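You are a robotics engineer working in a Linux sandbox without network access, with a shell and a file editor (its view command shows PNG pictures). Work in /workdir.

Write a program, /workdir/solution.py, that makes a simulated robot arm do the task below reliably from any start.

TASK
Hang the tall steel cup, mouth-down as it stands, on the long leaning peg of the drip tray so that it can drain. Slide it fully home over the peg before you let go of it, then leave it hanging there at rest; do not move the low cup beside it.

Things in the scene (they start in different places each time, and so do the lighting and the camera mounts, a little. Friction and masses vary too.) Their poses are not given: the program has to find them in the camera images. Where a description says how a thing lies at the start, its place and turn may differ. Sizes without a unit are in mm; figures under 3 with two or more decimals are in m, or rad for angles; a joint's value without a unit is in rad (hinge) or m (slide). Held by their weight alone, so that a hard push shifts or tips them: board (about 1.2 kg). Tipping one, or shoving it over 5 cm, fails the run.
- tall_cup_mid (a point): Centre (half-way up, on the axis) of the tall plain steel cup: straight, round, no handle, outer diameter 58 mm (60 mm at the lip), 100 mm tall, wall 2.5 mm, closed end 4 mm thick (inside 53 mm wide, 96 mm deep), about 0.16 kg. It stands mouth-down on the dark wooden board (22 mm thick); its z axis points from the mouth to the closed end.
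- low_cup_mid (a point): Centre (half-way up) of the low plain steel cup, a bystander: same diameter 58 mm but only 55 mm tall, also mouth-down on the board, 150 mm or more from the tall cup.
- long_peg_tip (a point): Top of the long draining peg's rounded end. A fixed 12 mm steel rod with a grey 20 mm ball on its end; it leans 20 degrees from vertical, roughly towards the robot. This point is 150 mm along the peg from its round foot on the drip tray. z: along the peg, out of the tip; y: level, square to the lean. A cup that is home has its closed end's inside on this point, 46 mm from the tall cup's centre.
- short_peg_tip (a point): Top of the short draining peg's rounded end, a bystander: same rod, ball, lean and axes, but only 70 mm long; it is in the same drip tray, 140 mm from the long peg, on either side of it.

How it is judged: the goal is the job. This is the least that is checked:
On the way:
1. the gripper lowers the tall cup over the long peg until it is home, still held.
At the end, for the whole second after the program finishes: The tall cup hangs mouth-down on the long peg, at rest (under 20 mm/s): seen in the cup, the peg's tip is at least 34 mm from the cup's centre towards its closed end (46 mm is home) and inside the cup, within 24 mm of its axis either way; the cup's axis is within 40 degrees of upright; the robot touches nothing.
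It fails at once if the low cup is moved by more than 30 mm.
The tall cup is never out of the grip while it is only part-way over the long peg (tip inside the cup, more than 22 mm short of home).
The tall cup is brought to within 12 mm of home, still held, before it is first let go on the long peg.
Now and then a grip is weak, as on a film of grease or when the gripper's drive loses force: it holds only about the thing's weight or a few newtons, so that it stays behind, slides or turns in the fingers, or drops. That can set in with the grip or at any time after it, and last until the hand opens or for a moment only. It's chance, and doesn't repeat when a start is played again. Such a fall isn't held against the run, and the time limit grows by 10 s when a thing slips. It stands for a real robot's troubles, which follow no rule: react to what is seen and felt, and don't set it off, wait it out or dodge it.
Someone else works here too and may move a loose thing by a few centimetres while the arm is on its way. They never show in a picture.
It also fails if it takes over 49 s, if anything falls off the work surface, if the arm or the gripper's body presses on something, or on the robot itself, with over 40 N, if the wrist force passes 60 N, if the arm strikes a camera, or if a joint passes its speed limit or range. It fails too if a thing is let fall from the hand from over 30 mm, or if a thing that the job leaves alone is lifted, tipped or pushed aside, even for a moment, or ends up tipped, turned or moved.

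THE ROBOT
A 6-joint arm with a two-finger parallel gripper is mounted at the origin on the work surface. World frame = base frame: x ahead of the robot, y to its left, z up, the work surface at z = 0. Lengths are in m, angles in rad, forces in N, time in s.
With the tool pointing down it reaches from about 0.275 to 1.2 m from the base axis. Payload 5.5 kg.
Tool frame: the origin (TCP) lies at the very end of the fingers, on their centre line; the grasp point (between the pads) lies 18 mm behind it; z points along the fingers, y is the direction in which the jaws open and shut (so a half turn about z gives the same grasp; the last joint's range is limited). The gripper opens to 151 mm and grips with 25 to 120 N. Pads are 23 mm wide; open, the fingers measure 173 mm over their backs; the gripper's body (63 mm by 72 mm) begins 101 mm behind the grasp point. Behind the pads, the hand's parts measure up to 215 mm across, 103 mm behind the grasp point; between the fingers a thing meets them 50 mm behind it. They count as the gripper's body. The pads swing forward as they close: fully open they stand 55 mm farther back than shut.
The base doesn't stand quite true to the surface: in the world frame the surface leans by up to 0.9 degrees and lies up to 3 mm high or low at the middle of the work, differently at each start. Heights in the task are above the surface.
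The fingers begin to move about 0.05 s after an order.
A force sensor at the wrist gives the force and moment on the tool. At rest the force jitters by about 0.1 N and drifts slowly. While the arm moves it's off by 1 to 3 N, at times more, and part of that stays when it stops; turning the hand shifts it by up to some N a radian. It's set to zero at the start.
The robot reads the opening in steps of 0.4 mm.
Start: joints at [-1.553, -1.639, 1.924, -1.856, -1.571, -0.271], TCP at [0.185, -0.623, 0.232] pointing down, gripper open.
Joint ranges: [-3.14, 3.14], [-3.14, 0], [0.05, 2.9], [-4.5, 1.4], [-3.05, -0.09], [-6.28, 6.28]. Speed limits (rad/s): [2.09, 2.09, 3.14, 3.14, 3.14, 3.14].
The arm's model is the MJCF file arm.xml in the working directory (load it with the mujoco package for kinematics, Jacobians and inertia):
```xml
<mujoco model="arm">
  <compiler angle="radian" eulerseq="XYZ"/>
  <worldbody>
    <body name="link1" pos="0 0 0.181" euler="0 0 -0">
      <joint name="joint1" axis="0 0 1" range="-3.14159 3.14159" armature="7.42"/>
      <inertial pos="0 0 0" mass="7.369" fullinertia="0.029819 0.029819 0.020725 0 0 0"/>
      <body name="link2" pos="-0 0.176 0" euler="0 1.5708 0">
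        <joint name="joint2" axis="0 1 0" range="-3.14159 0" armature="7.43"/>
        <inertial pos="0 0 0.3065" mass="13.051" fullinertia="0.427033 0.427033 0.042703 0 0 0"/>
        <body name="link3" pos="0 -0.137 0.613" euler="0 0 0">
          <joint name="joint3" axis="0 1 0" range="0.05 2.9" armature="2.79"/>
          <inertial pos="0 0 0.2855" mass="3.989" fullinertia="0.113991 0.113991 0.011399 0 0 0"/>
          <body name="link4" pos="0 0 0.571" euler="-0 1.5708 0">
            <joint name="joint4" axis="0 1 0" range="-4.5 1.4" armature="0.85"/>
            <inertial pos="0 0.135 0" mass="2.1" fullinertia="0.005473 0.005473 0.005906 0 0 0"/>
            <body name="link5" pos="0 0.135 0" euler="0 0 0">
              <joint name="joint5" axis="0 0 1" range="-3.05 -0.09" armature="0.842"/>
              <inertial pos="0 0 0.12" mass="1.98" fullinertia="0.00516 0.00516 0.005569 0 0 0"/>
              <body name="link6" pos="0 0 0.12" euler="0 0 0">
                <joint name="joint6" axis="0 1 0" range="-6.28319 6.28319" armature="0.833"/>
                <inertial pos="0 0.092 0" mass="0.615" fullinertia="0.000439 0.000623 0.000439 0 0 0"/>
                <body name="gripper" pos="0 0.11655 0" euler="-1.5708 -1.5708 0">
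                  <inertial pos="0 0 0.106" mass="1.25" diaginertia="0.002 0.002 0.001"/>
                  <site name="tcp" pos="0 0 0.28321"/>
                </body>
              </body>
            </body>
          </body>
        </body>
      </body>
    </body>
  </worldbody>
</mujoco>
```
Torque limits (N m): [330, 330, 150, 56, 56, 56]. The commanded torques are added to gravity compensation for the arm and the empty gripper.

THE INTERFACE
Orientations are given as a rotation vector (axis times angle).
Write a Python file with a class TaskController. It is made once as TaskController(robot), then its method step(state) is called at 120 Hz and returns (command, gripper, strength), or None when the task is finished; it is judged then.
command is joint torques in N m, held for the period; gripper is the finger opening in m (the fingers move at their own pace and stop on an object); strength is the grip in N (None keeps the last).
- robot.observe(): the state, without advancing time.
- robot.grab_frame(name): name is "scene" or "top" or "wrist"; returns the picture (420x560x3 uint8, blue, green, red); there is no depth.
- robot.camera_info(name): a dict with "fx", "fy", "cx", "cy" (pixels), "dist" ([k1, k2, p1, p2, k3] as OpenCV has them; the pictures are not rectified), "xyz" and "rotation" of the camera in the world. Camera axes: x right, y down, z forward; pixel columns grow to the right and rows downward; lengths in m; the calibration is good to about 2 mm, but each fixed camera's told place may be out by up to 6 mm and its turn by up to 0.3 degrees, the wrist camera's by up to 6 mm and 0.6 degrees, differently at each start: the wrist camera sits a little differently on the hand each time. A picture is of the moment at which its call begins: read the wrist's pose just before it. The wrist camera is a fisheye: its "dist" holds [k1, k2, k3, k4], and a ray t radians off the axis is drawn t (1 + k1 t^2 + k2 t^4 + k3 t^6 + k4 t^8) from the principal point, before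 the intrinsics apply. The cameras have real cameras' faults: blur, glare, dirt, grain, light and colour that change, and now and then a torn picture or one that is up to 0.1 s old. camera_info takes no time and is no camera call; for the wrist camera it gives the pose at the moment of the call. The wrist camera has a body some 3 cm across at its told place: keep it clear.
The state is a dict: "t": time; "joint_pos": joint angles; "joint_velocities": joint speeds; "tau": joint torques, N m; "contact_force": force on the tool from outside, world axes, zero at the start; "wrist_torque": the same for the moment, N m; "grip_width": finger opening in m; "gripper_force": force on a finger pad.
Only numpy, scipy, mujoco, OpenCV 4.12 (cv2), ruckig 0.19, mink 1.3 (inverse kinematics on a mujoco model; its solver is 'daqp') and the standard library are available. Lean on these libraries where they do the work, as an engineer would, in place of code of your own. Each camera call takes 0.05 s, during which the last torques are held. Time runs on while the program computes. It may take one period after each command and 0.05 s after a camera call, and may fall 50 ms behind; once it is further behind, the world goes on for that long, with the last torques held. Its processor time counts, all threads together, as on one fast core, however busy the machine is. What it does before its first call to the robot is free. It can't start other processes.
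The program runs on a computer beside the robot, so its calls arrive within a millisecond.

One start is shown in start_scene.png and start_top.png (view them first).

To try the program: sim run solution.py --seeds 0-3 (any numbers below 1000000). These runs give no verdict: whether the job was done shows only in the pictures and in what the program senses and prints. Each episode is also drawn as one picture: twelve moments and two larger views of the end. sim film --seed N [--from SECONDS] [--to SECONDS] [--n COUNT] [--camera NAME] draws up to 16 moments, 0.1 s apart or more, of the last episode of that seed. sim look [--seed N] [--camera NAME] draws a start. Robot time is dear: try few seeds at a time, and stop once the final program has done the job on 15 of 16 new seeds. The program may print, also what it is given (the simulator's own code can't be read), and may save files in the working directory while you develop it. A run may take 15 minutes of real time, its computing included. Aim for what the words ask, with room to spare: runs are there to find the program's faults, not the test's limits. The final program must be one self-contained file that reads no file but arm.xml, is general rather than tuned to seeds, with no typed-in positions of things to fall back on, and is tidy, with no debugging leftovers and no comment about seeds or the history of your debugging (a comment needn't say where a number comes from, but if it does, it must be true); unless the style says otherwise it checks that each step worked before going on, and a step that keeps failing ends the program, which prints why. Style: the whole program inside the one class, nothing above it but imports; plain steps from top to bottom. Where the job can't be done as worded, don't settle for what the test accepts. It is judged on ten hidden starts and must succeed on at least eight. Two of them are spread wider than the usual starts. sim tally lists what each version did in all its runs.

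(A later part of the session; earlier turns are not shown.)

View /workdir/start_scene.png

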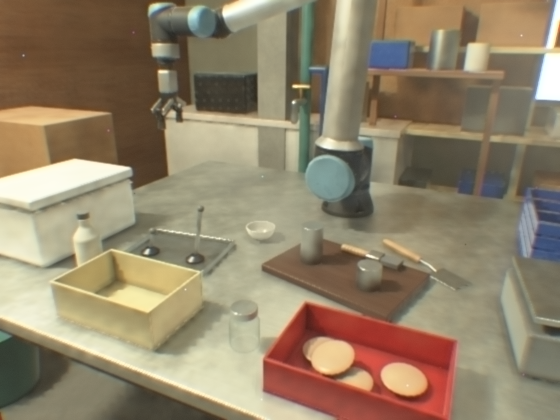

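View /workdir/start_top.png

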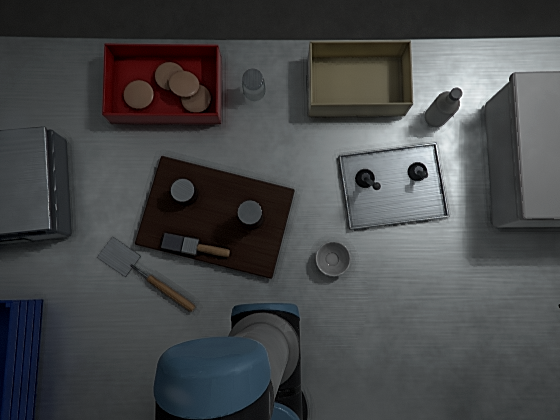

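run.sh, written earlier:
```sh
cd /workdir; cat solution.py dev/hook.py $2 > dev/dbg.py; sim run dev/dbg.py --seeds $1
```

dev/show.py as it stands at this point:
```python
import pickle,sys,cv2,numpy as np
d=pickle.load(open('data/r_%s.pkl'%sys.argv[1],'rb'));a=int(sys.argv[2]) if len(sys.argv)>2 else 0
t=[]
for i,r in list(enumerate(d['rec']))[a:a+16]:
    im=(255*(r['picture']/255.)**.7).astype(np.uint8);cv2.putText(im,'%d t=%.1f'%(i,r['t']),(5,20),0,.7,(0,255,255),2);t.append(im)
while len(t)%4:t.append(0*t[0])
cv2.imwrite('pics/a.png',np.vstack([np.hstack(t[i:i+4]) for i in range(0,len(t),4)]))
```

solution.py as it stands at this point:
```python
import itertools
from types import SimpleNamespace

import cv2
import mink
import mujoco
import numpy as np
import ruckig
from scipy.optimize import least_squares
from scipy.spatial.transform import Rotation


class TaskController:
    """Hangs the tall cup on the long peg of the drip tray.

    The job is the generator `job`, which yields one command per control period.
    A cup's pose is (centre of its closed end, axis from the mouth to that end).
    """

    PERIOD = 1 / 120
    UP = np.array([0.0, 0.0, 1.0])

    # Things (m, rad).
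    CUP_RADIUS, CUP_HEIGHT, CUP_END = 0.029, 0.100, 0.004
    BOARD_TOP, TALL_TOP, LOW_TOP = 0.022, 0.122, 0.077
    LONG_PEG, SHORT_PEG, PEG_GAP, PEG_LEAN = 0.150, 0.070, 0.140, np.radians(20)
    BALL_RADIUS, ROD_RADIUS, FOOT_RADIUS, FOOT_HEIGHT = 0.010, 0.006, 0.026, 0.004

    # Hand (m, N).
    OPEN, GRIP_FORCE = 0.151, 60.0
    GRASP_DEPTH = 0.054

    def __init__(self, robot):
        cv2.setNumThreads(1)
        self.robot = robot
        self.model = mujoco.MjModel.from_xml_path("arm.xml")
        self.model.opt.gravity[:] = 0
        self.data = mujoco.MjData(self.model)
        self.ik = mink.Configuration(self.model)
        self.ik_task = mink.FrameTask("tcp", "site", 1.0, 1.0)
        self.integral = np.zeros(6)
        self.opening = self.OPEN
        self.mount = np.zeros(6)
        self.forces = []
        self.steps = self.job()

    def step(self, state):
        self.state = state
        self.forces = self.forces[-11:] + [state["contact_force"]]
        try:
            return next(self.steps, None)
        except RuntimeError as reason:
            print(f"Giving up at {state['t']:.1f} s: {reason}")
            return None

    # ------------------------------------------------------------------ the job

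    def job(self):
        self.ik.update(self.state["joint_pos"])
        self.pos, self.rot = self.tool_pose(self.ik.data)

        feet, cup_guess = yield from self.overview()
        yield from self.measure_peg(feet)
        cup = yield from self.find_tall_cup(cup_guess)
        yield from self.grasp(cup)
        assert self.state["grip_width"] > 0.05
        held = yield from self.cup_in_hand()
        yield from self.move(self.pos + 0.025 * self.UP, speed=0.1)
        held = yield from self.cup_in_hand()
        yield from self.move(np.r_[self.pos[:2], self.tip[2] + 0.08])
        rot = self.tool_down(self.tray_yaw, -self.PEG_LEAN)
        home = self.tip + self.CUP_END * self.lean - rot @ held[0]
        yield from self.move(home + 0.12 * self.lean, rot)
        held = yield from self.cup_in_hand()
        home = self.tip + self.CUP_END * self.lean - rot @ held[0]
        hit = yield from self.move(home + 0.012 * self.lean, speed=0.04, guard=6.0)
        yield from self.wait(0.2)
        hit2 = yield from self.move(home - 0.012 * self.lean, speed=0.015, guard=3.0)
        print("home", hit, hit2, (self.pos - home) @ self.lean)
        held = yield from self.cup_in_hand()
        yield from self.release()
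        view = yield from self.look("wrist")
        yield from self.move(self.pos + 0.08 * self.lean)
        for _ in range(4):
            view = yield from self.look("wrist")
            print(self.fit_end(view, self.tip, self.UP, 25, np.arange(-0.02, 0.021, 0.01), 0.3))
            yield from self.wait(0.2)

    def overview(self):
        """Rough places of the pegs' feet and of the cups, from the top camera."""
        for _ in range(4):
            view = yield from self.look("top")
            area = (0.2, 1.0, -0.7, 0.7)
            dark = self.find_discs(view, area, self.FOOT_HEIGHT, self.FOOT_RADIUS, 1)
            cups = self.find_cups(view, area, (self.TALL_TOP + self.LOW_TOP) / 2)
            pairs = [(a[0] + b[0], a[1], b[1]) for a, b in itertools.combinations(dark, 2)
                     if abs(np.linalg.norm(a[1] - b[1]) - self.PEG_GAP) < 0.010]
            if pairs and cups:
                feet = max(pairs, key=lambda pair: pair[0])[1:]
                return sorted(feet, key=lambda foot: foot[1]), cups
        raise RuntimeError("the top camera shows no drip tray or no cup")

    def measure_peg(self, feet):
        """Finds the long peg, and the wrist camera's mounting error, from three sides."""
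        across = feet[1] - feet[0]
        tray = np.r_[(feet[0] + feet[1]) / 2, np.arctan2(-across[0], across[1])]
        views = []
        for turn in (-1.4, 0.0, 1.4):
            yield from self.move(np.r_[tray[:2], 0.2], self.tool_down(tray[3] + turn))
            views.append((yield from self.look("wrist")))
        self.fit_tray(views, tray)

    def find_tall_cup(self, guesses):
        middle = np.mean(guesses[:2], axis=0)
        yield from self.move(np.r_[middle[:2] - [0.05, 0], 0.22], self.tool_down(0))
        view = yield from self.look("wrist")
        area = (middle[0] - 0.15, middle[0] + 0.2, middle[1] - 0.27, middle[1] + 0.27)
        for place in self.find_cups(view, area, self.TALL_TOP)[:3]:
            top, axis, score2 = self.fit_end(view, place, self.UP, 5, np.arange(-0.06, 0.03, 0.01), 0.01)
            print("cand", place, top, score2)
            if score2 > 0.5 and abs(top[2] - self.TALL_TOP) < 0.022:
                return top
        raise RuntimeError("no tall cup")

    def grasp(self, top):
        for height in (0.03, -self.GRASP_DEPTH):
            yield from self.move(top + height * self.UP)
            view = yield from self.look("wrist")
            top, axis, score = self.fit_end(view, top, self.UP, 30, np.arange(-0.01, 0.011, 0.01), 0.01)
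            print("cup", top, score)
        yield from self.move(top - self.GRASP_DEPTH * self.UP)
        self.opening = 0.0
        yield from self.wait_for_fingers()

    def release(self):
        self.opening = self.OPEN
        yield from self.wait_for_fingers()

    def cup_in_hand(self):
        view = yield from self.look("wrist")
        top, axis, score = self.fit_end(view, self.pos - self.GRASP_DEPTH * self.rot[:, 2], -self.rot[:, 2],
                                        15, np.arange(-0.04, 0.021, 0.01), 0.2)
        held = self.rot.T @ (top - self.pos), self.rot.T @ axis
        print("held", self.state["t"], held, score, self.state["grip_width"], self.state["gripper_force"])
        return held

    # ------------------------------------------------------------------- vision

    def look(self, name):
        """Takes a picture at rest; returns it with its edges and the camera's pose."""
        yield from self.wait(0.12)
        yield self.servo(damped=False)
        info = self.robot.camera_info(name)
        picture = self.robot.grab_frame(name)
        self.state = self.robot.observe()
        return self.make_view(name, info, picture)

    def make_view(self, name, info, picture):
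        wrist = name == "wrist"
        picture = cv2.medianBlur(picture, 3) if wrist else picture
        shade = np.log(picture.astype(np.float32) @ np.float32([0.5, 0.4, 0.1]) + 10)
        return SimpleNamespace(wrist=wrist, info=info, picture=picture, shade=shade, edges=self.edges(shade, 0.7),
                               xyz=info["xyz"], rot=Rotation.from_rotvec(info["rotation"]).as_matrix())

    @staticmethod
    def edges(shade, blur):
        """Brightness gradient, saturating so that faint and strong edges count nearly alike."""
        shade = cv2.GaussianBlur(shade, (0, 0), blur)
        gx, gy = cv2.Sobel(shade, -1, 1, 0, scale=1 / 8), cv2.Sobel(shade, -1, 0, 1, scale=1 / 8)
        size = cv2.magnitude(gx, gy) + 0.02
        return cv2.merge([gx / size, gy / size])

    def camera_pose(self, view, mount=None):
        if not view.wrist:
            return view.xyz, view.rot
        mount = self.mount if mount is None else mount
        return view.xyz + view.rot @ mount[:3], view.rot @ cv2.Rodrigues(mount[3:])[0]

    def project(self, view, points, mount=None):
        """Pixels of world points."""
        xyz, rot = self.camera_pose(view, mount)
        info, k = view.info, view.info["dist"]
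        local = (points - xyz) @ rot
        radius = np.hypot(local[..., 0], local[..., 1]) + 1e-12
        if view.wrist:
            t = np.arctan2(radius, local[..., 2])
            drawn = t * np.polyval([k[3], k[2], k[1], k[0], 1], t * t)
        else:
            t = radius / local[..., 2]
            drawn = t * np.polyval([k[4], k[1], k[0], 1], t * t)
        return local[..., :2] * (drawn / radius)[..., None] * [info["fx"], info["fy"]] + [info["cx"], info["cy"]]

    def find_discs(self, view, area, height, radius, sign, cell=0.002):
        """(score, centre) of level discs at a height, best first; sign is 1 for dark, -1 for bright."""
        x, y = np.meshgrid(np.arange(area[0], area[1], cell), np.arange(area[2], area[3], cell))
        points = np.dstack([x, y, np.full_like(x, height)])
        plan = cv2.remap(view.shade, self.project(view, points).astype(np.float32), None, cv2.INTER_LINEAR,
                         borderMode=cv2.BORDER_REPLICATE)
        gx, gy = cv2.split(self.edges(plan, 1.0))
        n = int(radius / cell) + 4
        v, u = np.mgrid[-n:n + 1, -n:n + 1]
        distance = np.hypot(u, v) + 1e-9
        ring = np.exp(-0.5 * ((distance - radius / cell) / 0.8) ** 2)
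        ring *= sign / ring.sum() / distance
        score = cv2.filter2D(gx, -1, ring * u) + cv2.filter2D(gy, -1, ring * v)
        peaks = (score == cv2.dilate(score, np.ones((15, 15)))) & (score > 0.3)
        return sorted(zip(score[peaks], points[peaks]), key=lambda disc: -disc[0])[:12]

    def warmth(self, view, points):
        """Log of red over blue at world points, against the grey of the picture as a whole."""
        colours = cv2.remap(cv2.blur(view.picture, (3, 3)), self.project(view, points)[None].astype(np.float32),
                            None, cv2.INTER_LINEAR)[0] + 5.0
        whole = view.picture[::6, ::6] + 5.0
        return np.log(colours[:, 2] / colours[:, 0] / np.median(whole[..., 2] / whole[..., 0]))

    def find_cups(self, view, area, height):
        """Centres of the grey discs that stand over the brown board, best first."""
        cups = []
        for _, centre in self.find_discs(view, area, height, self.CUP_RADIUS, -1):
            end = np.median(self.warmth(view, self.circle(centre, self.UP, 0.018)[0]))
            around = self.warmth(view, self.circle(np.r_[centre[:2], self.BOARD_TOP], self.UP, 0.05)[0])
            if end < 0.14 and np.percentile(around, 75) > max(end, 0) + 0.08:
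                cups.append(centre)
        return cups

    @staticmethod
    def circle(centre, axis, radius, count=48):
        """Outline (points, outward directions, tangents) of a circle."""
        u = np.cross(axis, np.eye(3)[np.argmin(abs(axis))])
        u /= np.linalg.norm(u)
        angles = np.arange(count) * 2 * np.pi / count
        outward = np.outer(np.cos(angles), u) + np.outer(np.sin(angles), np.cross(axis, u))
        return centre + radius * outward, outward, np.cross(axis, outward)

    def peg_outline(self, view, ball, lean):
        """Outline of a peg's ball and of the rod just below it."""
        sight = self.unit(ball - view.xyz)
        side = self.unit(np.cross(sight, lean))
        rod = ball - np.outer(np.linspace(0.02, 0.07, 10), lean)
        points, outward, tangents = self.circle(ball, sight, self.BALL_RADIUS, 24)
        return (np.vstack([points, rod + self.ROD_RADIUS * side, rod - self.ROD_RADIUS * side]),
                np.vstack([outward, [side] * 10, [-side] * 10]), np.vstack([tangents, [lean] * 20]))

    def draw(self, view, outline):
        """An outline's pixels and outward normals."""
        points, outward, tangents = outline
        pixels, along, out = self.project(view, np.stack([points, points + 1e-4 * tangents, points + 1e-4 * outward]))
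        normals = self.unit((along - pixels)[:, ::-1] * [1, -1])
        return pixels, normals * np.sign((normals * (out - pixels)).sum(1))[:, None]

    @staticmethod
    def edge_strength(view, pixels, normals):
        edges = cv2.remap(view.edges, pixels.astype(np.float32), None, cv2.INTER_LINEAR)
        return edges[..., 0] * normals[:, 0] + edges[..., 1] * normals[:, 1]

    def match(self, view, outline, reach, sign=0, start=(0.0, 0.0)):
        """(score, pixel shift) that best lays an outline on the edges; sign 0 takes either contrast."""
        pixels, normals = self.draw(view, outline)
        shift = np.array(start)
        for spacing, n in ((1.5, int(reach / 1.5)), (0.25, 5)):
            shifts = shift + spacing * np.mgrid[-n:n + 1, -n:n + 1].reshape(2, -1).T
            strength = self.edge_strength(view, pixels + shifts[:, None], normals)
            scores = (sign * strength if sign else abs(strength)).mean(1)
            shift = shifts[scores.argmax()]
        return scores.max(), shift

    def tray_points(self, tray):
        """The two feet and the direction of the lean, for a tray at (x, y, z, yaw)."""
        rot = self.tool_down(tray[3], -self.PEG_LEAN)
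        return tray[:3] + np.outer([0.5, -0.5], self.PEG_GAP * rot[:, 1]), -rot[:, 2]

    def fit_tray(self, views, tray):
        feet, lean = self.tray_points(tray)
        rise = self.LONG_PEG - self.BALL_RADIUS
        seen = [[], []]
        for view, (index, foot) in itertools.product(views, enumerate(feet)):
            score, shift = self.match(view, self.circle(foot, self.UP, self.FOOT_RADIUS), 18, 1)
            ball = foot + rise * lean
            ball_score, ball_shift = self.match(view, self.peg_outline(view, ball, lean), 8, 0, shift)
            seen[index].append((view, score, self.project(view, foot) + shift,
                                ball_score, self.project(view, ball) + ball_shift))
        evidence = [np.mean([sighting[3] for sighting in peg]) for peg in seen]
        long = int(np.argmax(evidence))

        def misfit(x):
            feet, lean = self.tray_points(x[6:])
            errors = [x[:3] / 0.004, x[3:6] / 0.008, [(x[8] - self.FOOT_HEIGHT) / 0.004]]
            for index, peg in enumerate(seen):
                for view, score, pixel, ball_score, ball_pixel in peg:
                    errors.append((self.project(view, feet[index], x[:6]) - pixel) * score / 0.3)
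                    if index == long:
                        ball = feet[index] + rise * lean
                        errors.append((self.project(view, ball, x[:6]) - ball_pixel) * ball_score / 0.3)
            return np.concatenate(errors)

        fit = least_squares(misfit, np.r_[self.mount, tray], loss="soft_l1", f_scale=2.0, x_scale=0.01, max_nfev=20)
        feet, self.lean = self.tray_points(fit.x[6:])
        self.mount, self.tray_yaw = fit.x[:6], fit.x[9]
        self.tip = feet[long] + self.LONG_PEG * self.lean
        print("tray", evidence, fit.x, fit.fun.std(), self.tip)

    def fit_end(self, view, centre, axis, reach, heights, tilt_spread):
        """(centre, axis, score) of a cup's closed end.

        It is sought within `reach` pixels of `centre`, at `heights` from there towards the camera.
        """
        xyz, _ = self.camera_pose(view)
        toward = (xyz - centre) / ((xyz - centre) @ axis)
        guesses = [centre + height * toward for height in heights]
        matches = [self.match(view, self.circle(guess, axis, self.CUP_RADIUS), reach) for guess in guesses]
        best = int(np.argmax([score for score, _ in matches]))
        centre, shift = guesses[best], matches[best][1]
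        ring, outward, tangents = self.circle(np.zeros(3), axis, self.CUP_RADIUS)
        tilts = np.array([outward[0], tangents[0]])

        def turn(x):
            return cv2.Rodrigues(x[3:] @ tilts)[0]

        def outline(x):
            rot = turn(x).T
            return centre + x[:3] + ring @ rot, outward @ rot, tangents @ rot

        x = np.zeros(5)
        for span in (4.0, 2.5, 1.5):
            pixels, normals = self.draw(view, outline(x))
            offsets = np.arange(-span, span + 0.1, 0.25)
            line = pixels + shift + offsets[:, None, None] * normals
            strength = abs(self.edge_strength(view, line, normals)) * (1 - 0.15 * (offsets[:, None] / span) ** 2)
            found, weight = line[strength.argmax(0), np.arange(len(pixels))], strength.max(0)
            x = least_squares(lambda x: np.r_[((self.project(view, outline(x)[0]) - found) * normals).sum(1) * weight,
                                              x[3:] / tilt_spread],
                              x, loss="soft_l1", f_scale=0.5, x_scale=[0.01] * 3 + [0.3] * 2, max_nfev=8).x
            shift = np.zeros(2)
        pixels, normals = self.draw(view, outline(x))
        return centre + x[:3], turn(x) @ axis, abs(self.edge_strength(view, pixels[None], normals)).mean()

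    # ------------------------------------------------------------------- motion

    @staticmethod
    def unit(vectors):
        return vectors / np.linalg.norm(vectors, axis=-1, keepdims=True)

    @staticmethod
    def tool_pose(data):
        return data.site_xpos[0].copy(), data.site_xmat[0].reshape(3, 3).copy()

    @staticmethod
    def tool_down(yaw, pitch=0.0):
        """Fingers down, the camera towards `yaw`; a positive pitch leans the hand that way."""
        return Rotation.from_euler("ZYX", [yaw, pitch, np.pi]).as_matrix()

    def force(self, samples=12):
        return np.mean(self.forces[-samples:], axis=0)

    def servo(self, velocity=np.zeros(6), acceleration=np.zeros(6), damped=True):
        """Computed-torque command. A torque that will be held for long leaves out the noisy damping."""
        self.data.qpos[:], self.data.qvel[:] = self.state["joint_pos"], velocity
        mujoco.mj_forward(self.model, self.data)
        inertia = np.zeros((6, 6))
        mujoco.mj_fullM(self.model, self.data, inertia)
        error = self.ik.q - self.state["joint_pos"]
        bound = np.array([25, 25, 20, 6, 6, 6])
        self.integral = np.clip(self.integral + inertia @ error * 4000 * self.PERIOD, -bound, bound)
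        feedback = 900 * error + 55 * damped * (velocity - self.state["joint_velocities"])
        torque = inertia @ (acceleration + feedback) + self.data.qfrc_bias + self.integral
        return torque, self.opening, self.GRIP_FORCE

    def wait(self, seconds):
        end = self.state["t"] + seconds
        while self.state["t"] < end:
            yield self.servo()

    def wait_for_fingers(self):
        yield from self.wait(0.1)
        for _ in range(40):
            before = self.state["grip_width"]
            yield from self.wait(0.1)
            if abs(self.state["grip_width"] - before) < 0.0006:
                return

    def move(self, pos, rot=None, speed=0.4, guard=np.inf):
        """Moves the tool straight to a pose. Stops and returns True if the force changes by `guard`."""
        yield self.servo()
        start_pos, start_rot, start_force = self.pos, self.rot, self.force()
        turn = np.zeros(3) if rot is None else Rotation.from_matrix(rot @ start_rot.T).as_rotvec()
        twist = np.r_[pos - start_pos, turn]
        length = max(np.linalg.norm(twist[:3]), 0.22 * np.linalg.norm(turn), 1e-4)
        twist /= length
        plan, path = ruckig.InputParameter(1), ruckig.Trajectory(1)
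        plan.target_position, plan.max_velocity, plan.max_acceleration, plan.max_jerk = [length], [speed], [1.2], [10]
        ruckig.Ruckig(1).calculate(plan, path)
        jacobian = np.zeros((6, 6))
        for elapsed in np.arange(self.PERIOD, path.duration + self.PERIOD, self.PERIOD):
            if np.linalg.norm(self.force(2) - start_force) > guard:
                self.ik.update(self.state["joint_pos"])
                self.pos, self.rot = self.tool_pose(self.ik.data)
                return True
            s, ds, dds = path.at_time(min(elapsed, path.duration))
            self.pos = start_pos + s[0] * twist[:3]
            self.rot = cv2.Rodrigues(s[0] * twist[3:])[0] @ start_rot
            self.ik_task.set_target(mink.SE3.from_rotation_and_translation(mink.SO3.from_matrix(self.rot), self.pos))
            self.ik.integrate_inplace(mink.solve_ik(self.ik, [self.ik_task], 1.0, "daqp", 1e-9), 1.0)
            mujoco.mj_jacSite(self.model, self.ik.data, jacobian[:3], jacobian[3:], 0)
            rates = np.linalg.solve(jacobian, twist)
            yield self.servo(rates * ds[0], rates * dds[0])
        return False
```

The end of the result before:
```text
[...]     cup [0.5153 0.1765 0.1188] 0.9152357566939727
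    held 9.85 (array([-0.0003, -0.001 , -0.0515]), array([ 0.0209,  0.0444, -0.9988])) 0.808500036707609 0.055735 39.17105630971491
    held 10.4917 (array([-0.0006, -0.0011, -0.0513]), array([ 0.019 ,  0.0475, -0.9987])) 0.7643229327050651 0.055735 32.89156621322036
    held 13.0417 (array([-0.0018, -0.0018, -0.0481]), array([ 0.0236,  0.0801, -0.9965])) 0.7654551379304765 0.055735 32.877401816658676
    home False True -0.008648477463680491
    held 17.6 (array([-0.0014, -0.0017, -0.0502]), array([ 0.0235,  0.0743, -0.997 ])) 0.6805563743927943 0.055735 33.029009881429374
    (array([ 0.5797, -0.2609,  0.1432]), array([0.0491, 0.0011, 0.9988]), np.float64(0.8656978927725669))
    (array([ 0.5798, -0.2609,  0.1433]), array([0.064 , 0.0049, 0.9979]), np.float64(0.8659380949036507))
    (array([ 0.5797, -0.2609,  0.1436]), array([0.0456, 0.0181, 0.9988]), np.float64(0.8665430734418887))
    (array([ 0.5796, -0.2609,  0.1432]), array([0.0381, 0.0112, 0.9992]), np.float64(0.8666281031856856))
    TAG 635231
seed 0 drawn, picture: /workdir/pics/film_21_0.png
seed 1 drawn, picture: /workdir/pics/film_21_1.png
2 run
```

```bash
cd /workdir; python dev/show.py 591879 4
```

View /workdir/pics/a.png

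View /workdir/pics/film_21_1.png

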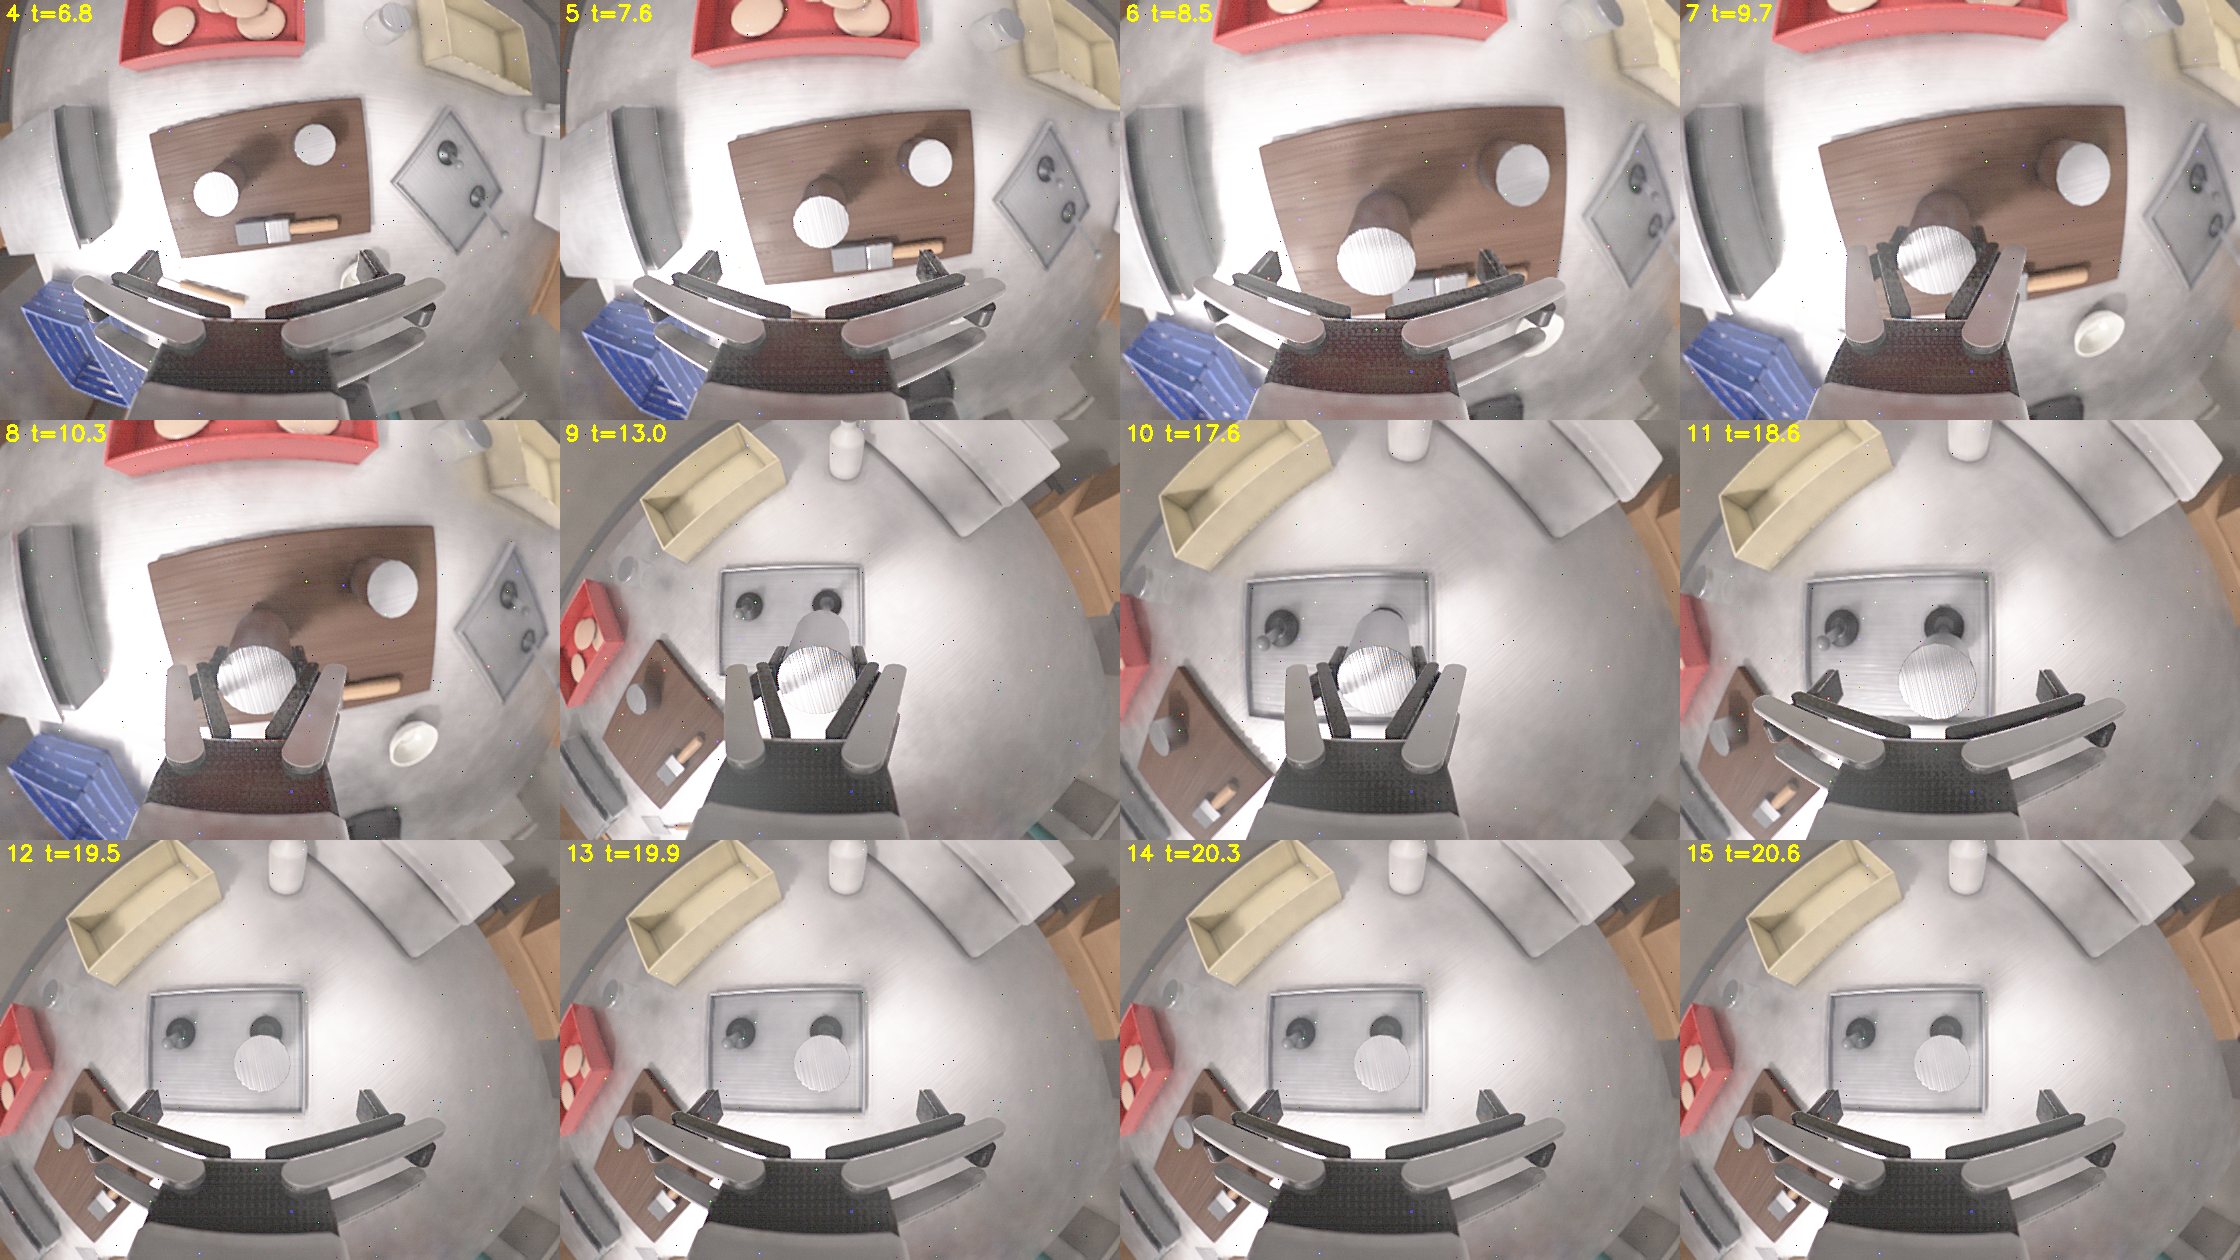

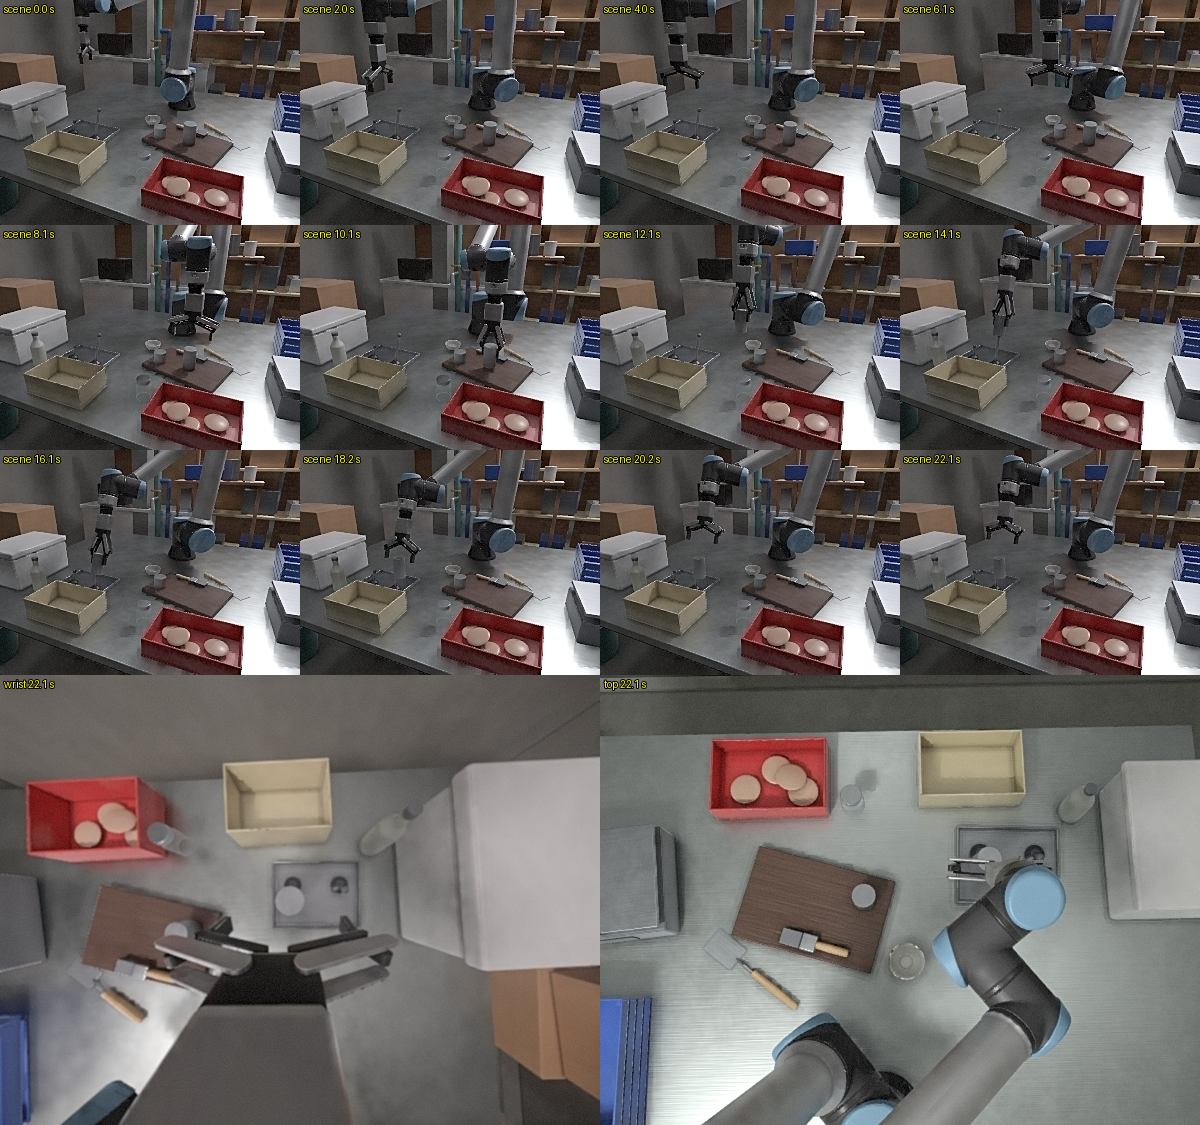

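```bash
cd /workdir; python - <<'E'
s=open('solution.py').read()
def rep(a,b):
    global s
    assert a in s,a
    s=s.replace(a,b)
rep('''        normals = self.unit((along - pixels)[:, ::-1] * [1, -1])
        return pixels, normals * np.sign((normals * (out - pixels)).sum(1))[:, None]''','''        normals = self.unit((along - pixels)[..., ::-1] * [1, -1])
        return pixels, normals * np.sign((normals * (out - pixels)).sum(-1, keepdims=True))''')
rep("edges[..., 0] * normals[:, 0] + edges[..., 1] * normals[:, 1]","edges[..., 0] * normals[..., 0] + edges[..., 1] * normals[..., 1]")
rep('''    # ------------------------------------------------------------------- motion
''','''    def cup_outline(self, view, ends, axes, rim_angles):
        """Outlines of many cup poses: the closed end's rim, both flanks and the near side of the lip."""
        ends, axes = ends[:, None], axes[:, None]
        sight = self.camera_pose(view)[0] - ends
        side = self.unit(np.cross(axes, sight))
        near = np.cross(side, axes)
        flank = np.arccos(np.minimum(self.CUP_RADIUS / (sight * near).sum(-1, keepdims=True), 1.0))
        lip_angles, depths = np.linspace(-1.0, 1.0, 12), np.linspace(0.035, 0.092, 8)
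        fixed = np.r_[rim_angles, lip_angles]
        angles = np.r_[fixed, 0 * depths, 0 * depths][:, None] + flank * np.r_[0 * fixed, [1] * 8, [-1] * 8][:, None]
        down = np.r_[0 * rim_angles, [self.CUP_HEIGHT] * 12, depths, depths][:, None]
        outward = np.cos(angles) * near + np.sin(angles) * side
        tangents = np.cos(angles) * side - np.sin(angles) * near
        tangents[:, len(fixed):] = axes
        return ends - down * axes + (self.CUP_RADIUS + 0.001 * (down == self.CUP_HEIGHT)) * outward, outward, tangents

    def fit_cup(self, view, poses, grids, rim_angles):
        """(parameters, score) of the cup pose that best fits the edges, by ever finer grids.

        `poses` turns rows of parameters into ends and axes; `grids` lists each parameter's first values.
        """
        steps = np.array([grid[1] - grid[0] for grid in grids])
        for _ in range(4):
            trials = np.stack(np.meshgrid(*grids), -1).reshape(-1, len(grids))
            outline = self.cup_outline(view, *poses(trials), rim_angles)
            scores = abs(self.edge_strength(view, *self.draw(view, outline))).mean(1)
            best, steps = trials[scores.argmax()], steps / 2
            grids = [value + step * np.arange(-2, 3) for value, step in zip(best, steps)]
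        return best, scores.max()

    def fit_held_cup(self, view):
        """The held cup's pose in the tool frame, and the fit's score. The pads let it slide and pitch."""
        def in_tool(x):
            axes = np.c_[np.sin(x[:, 3]), 0 * x[:, 3], -np.cos(x[:, 3])]
            return np.c_[x[:, :2], np.full(len(x), -self.PAD_DEPTH)] + x[:, 2:3] * axes, axes

        def poses(x):
            ends, axes = in_tool(x)
            return self.pos + ends @ self.rot.T, axes @ self.rot.T

        grids = [[-0.004, 0, 0.004], [-0.001, 0.001], np.arange(-0.006, 0.046, 0.003), np.arange(-0.42, 0.43, 0.07)]
        clear_arcs = np.r_[np.linspace(-1.1, 1.1, 16), np.pi + np.linspace(-0.6, 0.6, 10)]
        best, score = self.fit_cup(view, poses, grids, clear_arcs)
        ends, axes = in_tool(best[None])
        return ends[0], axes[0], score

    # ------------------------------------------------------------------- motion
''')
rep("    GRASP_DEPTH = 0.054","    GRASP_DEPTH, PAD_DEPTH = 0.054, 0.0235")
open('solution.py','w').write(s)
E
cat > dev/v6.py <<'E'
import pickle,glob,cv2,numpy as np,time,sys
sys.path.insert(0,'.')
from solution import TaskController as T
np.set_printoptions(precision=4,suppress=True,linewidth=160)
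s=T(None);t=[]
for f in (['data/r_%s.pkl'%a for a in sys.argv[1:]] or sorted(glob.glob('data/r_*'))):
    d=pickle.load(open(f,'rb'));print(f)
    for r in d['rec']:
        if not .04<r['w']<.07 or r['name']!='wrist':continue
        s.pos,s.rot,s.mount=r['pos'],r['rot'],r['mount'];v=s.make_view('wrist',r['info'],r['picture'])
        t0=time.time();e,a,sc=s.fit_held_cup(v);print('  ',r['t'],e,a,round(sc,2),'mouth',e-.1*a,round(time.time()-t0,3))
        px,_=s.draw(v,s.cup_outline(v,(s.pos+s.rot@e)[None],(s.rot@a)[None],np.r_[np.linspace(-1.1, 1.1, 16), np.pi + np.linspace(-0.6, 0.6, 10)]))
        big=cv2.resize((255*(r['picture']/255.)**.7).astype(np.uint8),None,fx=3,fy=3,interpolation=cv2.INTER_CUBIC)
        for u in px[0]:cv2.circle(big,tuple(int(x) for x in u*3+1),1,(0,0,255),-1)
        t.append(big[480:960,590:970])
t=t[:20]
while len(t)%5:t.append(0*t[0])
cv2.imwrite('pics/a.png',np.vstack([np.hstack(t[i:i+5]) for i in range(0,len(t),5)]))
E
python dev/v6.py
```

View /workdir/pics/a.png

```text
data/r_591879.pkl
   9.7 [ 0.0009  0.001  -0.0554] [-0.035  -0.     -0.9994] 0.75 mouth [0.0044 0.001  0.0446] 0.066
   10.3417 [-0.0003  0.0008 -0.0531] [-0.0087 -0.     -1.    ] 0.78 mouth [0.0006 0.0008 0.0469] 0.066
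   13.0083 [-0.001   0.0003 -0.052 ] [-0.0175 -0.     -0.9998] 0.71 mouth [0.0008 0.0003 0.048 ] 0.056
   17.6083 [-0.0003  0.0008 -0.0531] [-0.0437 -0.     -0.999 ] 0.73 mouth [0.0041 0.0008 0.0468] 0.057
data/r_635231.pkl
   9.85 [ 0.0012 -0.0003 -0.055 ] [-0.0087 -0.     -1.    ] 0.75 mouth [ 0.0021 -0.0003  0.045 ] 0.059
   10.4917 [ 0.0008 -0.0005 -0.055 ] [ 0.0087  0.     -1.    ] 0.72 mouth [-0.0001 -0.0005  0.045 ] 0.059
   13.0417 [ 0.0002 -0.0008 -0.0527] [-0.0087 -0.     -1.    ] 0.75 mouth [ 0.0011 -0.0008  0.0472] 0.061
   17.6 [ 0.0006 -0.0005 -0.0557] [-0.0437 -0.     -0.999 ] 0.66 mouth [ 0.005  -0.0005  0.0442] 0.06
```

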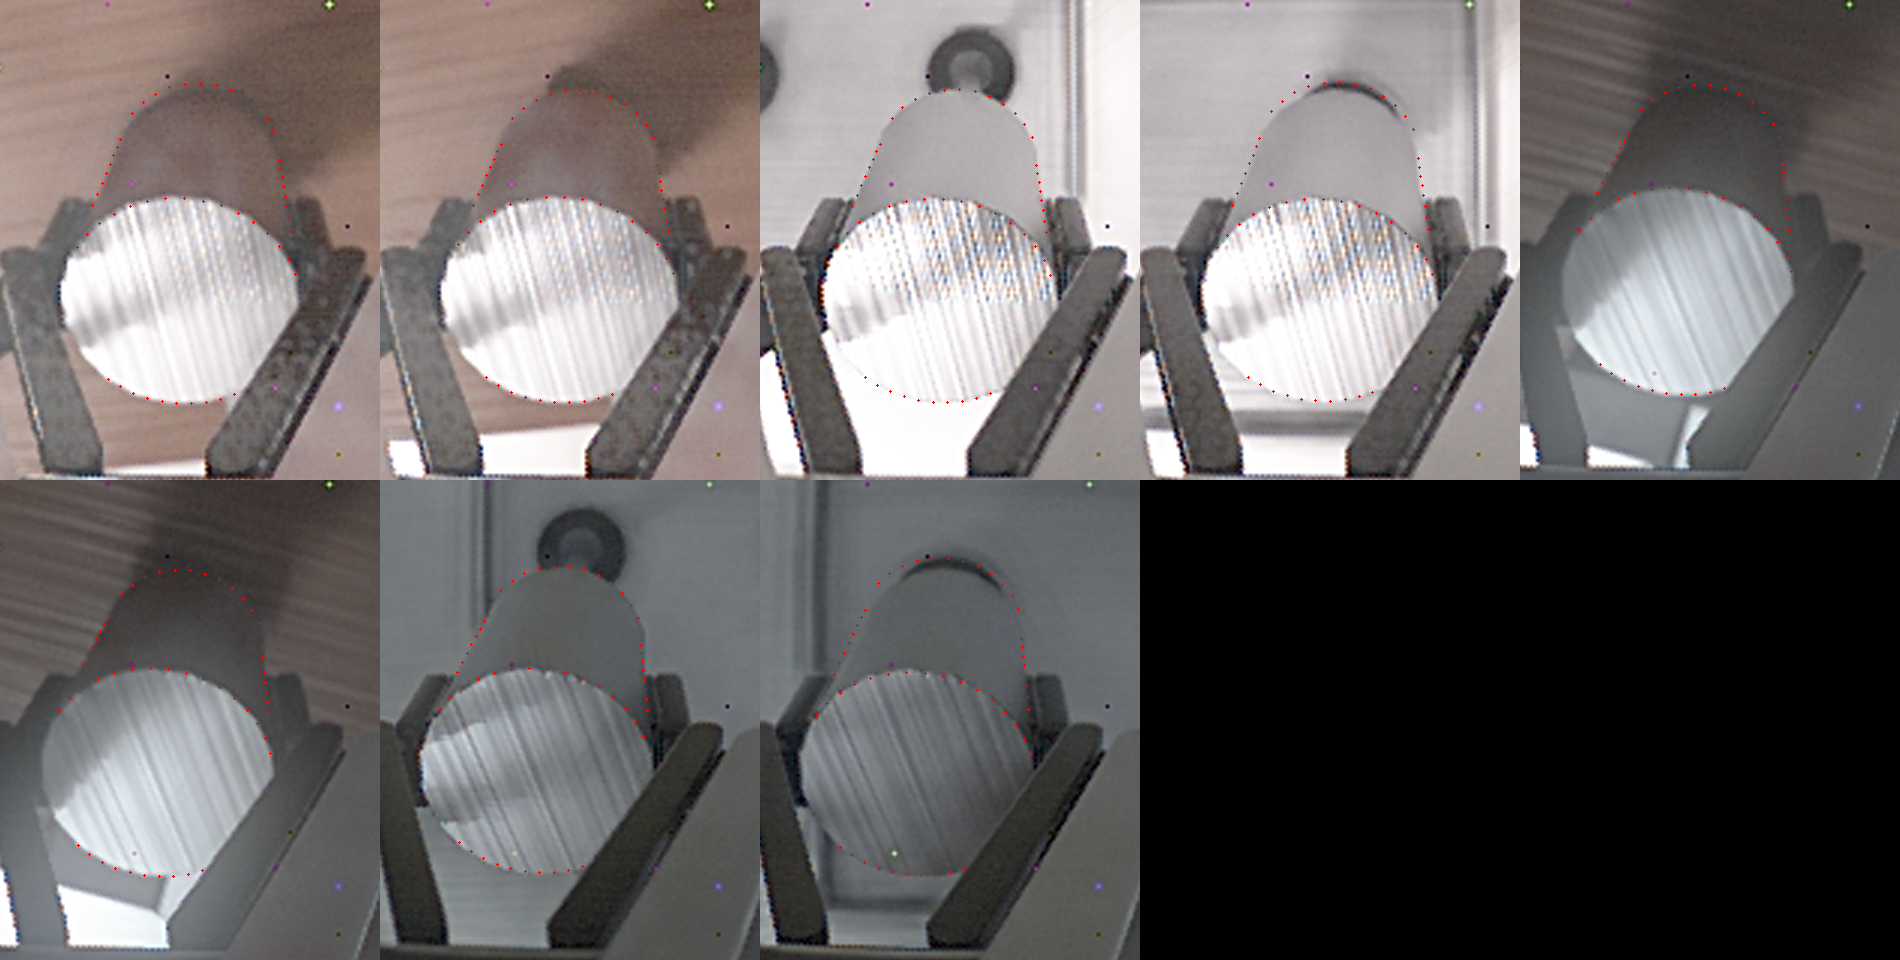

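```bash
cd /workdir; python - <<'E'
s=open('solution.py').read()
def rep(a,b):
    global s
    assert a in s,a
    s=s.replace(a,b)
i=s.index('        feet, cup_guess = yield');j=s.index('    def overview')
s=s[:i]+'''        feet, cups = yield from self.overview()
        yield from self.measure_peg(feet)
        for _ in range(4):
            end = yield from self.find_tall_cup(cups)
            cups = [end]
            if not (yield from self.grasp(end)):
                continue
            if not (yield from self.lift()):
                continue
            if not (yield from self.slide_home()):
                yield from self.release()
                yield from self.move(self.pos + 0.05 * self.UP)
                yield from self.look("wrist")
                yield from self.move(np.array([0.3, -0.5, 0.3]), self.tool_down(-0.5))
                yield from self.look("top")
                yield from self.look("scene")
                raise RuntimeError("LOST")
            yield from self.release()
            yield from self.move(self.pos + 0.08 * self.lean)
            for _ in range(2):
                view = yield from self.look("wrist")
                print("end", self.fit_end(view, self.tip, self.UP, 25, np.arange(-0.02, 0.021, 0.01), 0.3))
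                yield from self.wait(0.2)
            return

'''+s[j:]
i=s.index('    def grasp');j=s.index('    # ------------------------------------------------------------------- vision')
s=s[:i]+'''    def grasp(self, end):
        """Lowers the open hand over the cup, following it if it is moved, and closes."""
        yield from self.move(end + 0.03 * self.UP)
        for _ in range(5):
            view = yield from self.look("wrist")
            end, _, score = self.fit_end(view, end, self.UP, 50, [-0.01, 0.0, 0.01], 0.01)
            print("cup", end, score)
            if score < 0.55:
                return False
            target = end - self.GRASP_DEPTH * self.UP
            if np.linalg.norm(target - self.pos) < 0.004:
                break
            yield from self.move(target)
        else:
            return False
        yield from self.move(target)
        self.opening = 0.0
        yield from self.wait_for_fingers()
        if not self.holding():
            yield from self.release()
            return False
        return True

    def lift(self):
        """Lifts the cup to carrying height; sets it back if it slides in the fingers."""
        start = self.pos
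        for height in (start[2] + 0.02, self.tip[2] + 0.065):
            yield from self.move(np.r_[start[:2], height], speed=0.25)
            end, _ = yield from self.cup_in_hand()
            slide = end[2] + self.GRASP_DEPTH
            if slide > 0.007 or not self.holding():
                print("SLIP on lift")
                if self.holding():
                    yield from self.move(start + min(slide + 0.008, height - start[2]) * self.UP, speed=0.25)
                    yield from self.move(start, speed=0.025, guard=2.5)
                yield from self.release()
                return False
        return True

    def slide_home(self):
        rot = self.tool_down(self.tray_yaw, -self.PEG_LEAN)
        yield from self.move(self.tip + (0.115 - self.GRASP_DEPTH) * self.lean, rot)
        end, axis = yield from self.cup_in_hand()
        if not self.holding():
            return False
        home = self.tip + self.CUP_END * self.lean - rot @ end
        hit = yield from self.move(home + 0.012 * self.lean, speed=0.04, guard=6.0)
        yield from self.wait(0.15)
        hit2 = yield from self.move(home - 0.018 * self.lean, speed=0.015, guard=2.5)
        print("home", hit, hit2, (self.pos - home) @ self.lean)
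        yield from self.cup_in_hand()
        return self.holding()

    def release(self):
        self.opening = self.OPEN
        yield from self.wait_for_fingers()

    def holding(self):
        return abs(self.state["grip_width"] - 2 * self.CUP_RADIUS) < 0.008

    def cup_in_hand(self):
        view = yield from self.look("wrist")
        end, axis, score = self.fit_held_cup(view)
        print("held", self.state["t"], end, axis, round(score, 2), self.state["grip_width"], round(self.state["gripper_force"]))
        return end, axis

'''+s[j:]
open('solution.py','w').write(s)
E
sh dev/run.sh 2-7 | grep -v drawn
```

```text
seed 2: ran (20.85 s, 0.34 s of it while the program computed)
  peaks (forces smoothed over 0.04 s; joint_speed as a share of its limit): {'wrist_N': 11.04, 'joint_speed': 0.63}
  printed:
    tray [np.float64(0.7290365306008763), np.float64(0.3778909354749951)] [-0.0017 -0.0005 -0.0007  0.0098 -0.0017  0.0001  0.5482 -0.3055  0.0035 -0.0664] 0.6073245076309441 [ 0.4924 -0.3719  0.1444]
    cand [0.498 0.037 0.122] [0.4963 0.0357 0.1167] 0.9204310127962314
    cup [0.4964 0.037  0.1176] 0.8800308277481768
    cup [0.4957 0.0372 0.1186] 0.8231453822774055
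    held 10.125 [-0.0003 -0.0008 -0.0531] [-0.0087 -0.     -1.    ] 0.67 0.0568 63
    held 11.2083 [ 0.     -0.0005 -0.0531] [ 0.  0. -1.] 0.69 0.0568 63
    held 12.9333 [-0.0025 -0.0008 -0.0512] [-0.035  -0.     -0.9994] 0.65 0.0568 63
    home False True -0.008289838861452879
    held 17.2667 [-0.002  -0.0003 -0.052 ] [-0.0525 -0.     -0.9986] 0.66 0.0568 63
    end (array([ 0.4969, -0.3728,  0.136 ]), array([-0.0863, -0.0301,  0.9958]), np.float64(0.5974530607994065))
    end (array([ 0.4972, -0.3728,  0.1355]), array([ 0.0083, -0.0314,  0.9995]), np.float64(0.6019113580584993))
    TAG 629001
seed 3: ran (20.82 s, 0.41 s of it while the program computed)
  peaks (forces smoothed over 0.04 s; joint_speed as a share of its limit): {'wrist_N': 10.59, 'joint_speed': 0.7}
  printed:
    tray [np.float64(0.3721454576244148), np.float64(0.7414894269913509)] [-0.0009 -0.0006 -0.0004  0.0008  0.0045  0.002   0.4814 -0.2807  0.0039  0.0886] 0.8659317704052448 [ 0.4241 -0.2156  0.1448]
    cand [0.657 0.154 0.122] [0.6578 0.154  0.1223] 0.9240945609365002
    cup [0.6569 0.1542 0.122 ] 0.9177026881402744
    cup [0.6569 0.1543 0.1222] 0.8810734575482653
    held 10.2083 [-0.0003 -0.0003 -0.0531] [-0.0087 -0.     -1.    ] 0.76 0.055735 63
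    held 11.275 [ 0.0002 -0.0003 -0.0546] [-0.0087 -0.     -1.    ] 0.79 0.055735 63
    held 13.1167 [-0.0003  0.0008 -0.055 ] [-0.0262 -0.     -0.9997] 0.7 0.055735 63
    home False True -0.0018160315628606126
    held 17.1167 [-0.0017  0.     -0.0512] [-0.0262 -0.     -0.9997] 0.76 0.05609 63
    end (array([ 0.424 , -0.2145,  0.1426]), array([-0.0436,  0.0739,  0.9963]), np.float64(0.7759007068981357))
    end (array([ 0.424 , -0.2145,  0.1426]), array([-0.039 ,  0.0641,  0.9972]), np.float64(0.7765130124452228))
    TAG 613322
seed 4: ran (20.52 s, 0.33 s of it while the program computed)
  peaks (forces smoothed over 0.04 s; joint_speed as a share of its limit): {'wrist_N': 9.67, 'joint_speed': 0.82}
  printed:
    tray [np.float64(0.33511383238301923), np.float64(0.8144025954882076)] [-0.0017  0.0026  0.0006  0.0093  0.0051  0.0022  0.5433 -0.1681  0.0037  0.2927] 0.937984703254842 [ 0.474  -0.1159  0.1447]
    cand [0.603 0.095 0.122] [0.6015 0.0936 0.1146] 0.9338637005539301
    cup [0.5998 0.0943 0.115 ] 0.9217978088059807
    cup [0.599  0.0945 0.1152] 0.9266710031385612
    held 10.2083 [ 0.0003  0.     -0.055 ] [ 0.0087  0.     -1.    ] 0.79 0.0568 63
    held 11.3 [-0.0008 -0.0003 -0.0527] [-0.0087 -0.     -1.    ] 0.7 0.0568 63
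    held 12.65 [-0.0008 -0.0008 -0.0527] [-0.0087 -0.     -1.    ] 0.8 0.0568 63
    home False True -0.005376075180920743
    held 16.825 [ 0.     -0.0003 -0.0565] [ 0.  0. -1.] 0.7 0.0568 64
    end (array([ 0.4748, -0.1163,  0.1469]), array([-0.1808,  0.0512,  0.9822]), np.float64(0.6402725472313683))
    end (array([ 0.475 , -0.1162,  0.1471]), array([-0.1513,  0.0678,  0.9862]), np.float64(0.6359968287053263))
    TAG 626578
seed 5: ran (21.19 s, 0.36 s of it while the program computed)
  peaks (forces smoothed over 0.04 s; joint_speed as a share of its limit): {'wrist_N': 12.27, 'joint_speed': 0.58}
  printed:
    tray [np.float64(0.7713205994206757), np.float64(0.39339824301167825)] [-0.0027  0.0073 -0.0006  0.0075  0.0013  0.0011  0.53   -0.3625  0.0015 -0.5024] 0.7871063641519458 [ 0.4513 -0.3991  0.1424]
    cand [0.545 0.093 0.122] [0.5456 0.092  0.1206] 0.9410108436102385
    cup [0.545  0.0932 0.1193] 0.925292070757874
    cup [0.5442 0.0933 0.1197] 0.8974145977803399
    held 10.2333 [-0.0003 -0.0008 -0.0531] [-0.0087 -0.     -1.    ] 0.81 0.05609 63
    held 11.3083 [ 0.0002 -0.0005 -0.0535] [-0.0087 -0.     -1.    ] 0.81 0.05609 63
    held 13.25 [-0.0002 -0.0008 -0.052 ] [-0.0087 -0.     -1.    ] 0.75 0.05609 63
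    home False True -0.006756195402840877
    held 17.4917 [-0.001  -0.0008 -0.0513] [ 0.  0. -1.] 0.71 0.05609 63
    end (array([ 0.4519, -0.4003,  0.143 ]), array([-0.0172,  0.1488,  0.9887]), np.float64(0.5978716542717385))
    end (array([ 0.4519, -0.4004,  0.1427]), array([-0.0259,  0.1543,  0.9877]), np.float64(0.5972744992923583))
    TAG 609200
seed 6: ran (21.55 s, 0.33 s of it while the program computed)
  peaks (forces smoothed over 0.04 s; joint_speed as a share of its limit): {'wrist_N': 7.65, 'joint_speed': 0.79}
  printed:
    tray [np.float64(0.7913392506077215), np.float64(0.34393413547606927)] [-0.0026  0.0032  0.0046  0.0166  0.0028  0.0016  0.5177 -0.238   0.0069  0.5004] 1.178318931018113 [ 0.5063 -0.324   0.1479]
    cand [0.479 0.125 0.122] [0.4726 0.1143 0.0796] 0.9347694591554623
    cand [0.505 0.329 0.122] [0.5064 0.3318 0.1225] 0.6128574608647086
    cup [0.5047 0.331  0.1211] 0.8993411349084083
    cup [0.5035 0.3308 0.1219] 0.8968052850241254
    held 10.3 [-0.0005 -0.0003 -0.0528] [ 0.  0. -1.] 0.67 0.05538 64
    held 11.3833 [-0.0003  0.     -0.0527] [-0.0087 -0.     -1.    ] 0.65 0.05538 64
    held 13.75 [ 0.0005  0.     -0.0535] [ 0.  0. -1.] 0.75 0.05538 64
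    home False True -0.004129250977698585
    held 17.8583 [-0.0008 -0.0003 -0.0524] [-0.0087 -0.     -1.    ] 0.68 0.05538 64
    end (array([ 0.5067, -0.3235,  0.1515]), array([-0.2194,  0.0637,  0.9736]), np.float64(0.5552533141669566))
    end (array([ 0.5067, -0.3236,  0.1514]), array([-0.2278,  0.0818,  0.9703]), np.float64(0.5490775852976212))
    TAG 646209
seed 7: ran (21.08 s, 0.32 s of it while the program computed)
  peaks (forces smoothed over 0.04 s; joint_speed as a share of its limit): {'wrist_N': 11.98, 'joint_speed': 0.62}
  printed:
    tray [np.float64(0.6571706132121821), np.float64(0.40795383223120946)] [-0.0012  0.0029  0.002   0.0145  0.0041  0.0017  0.6451 -0.3184  0.0049 -0.0134] 1.06547493570133 [ 0.5929 -0.3877  0.1459]
    cand [0.574 0.117 0.122] [0.5731 0.1164 0.1228] 0.9341708610854322
    cup [0.572  0.1163 0.1216] 0.9384017524596605
    cup [0.5713 0.1167 0.1222] 0.9314255018070395
    held 10.15 [-0.0005 -0.0025 -0.0528] [ 0.  0. -1.] 0.75 0.0568 63
    held 11.2167 [-0.     -0.002  -0.0535] [-0.0175 -0.     -0.9998] 0.8 0.0568 63
    held 13.175 [ 0.0002 -0.0018 -0.0527] [-0.0087 -0.     -1.    ] 0.73 0.0568 63
    home False True -0.006049553434832466
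    held 17.4 [ 0.     -0.0015 -0.0524] [ 0.  0. -1.] 0.75 0.0568 64
    end (array([ 0.5946, -0.3886,  0.1434]), array([0.0933, 0.0099, 0.9956]), np.float64(0.6647003726193756))
    end (array([ 0.5947, -0.3885,  0.1434]), array([0.0927, 0.0134, 0.9956]), np.float64(0.6608088910832354))
    TAG 559213
6 run
```

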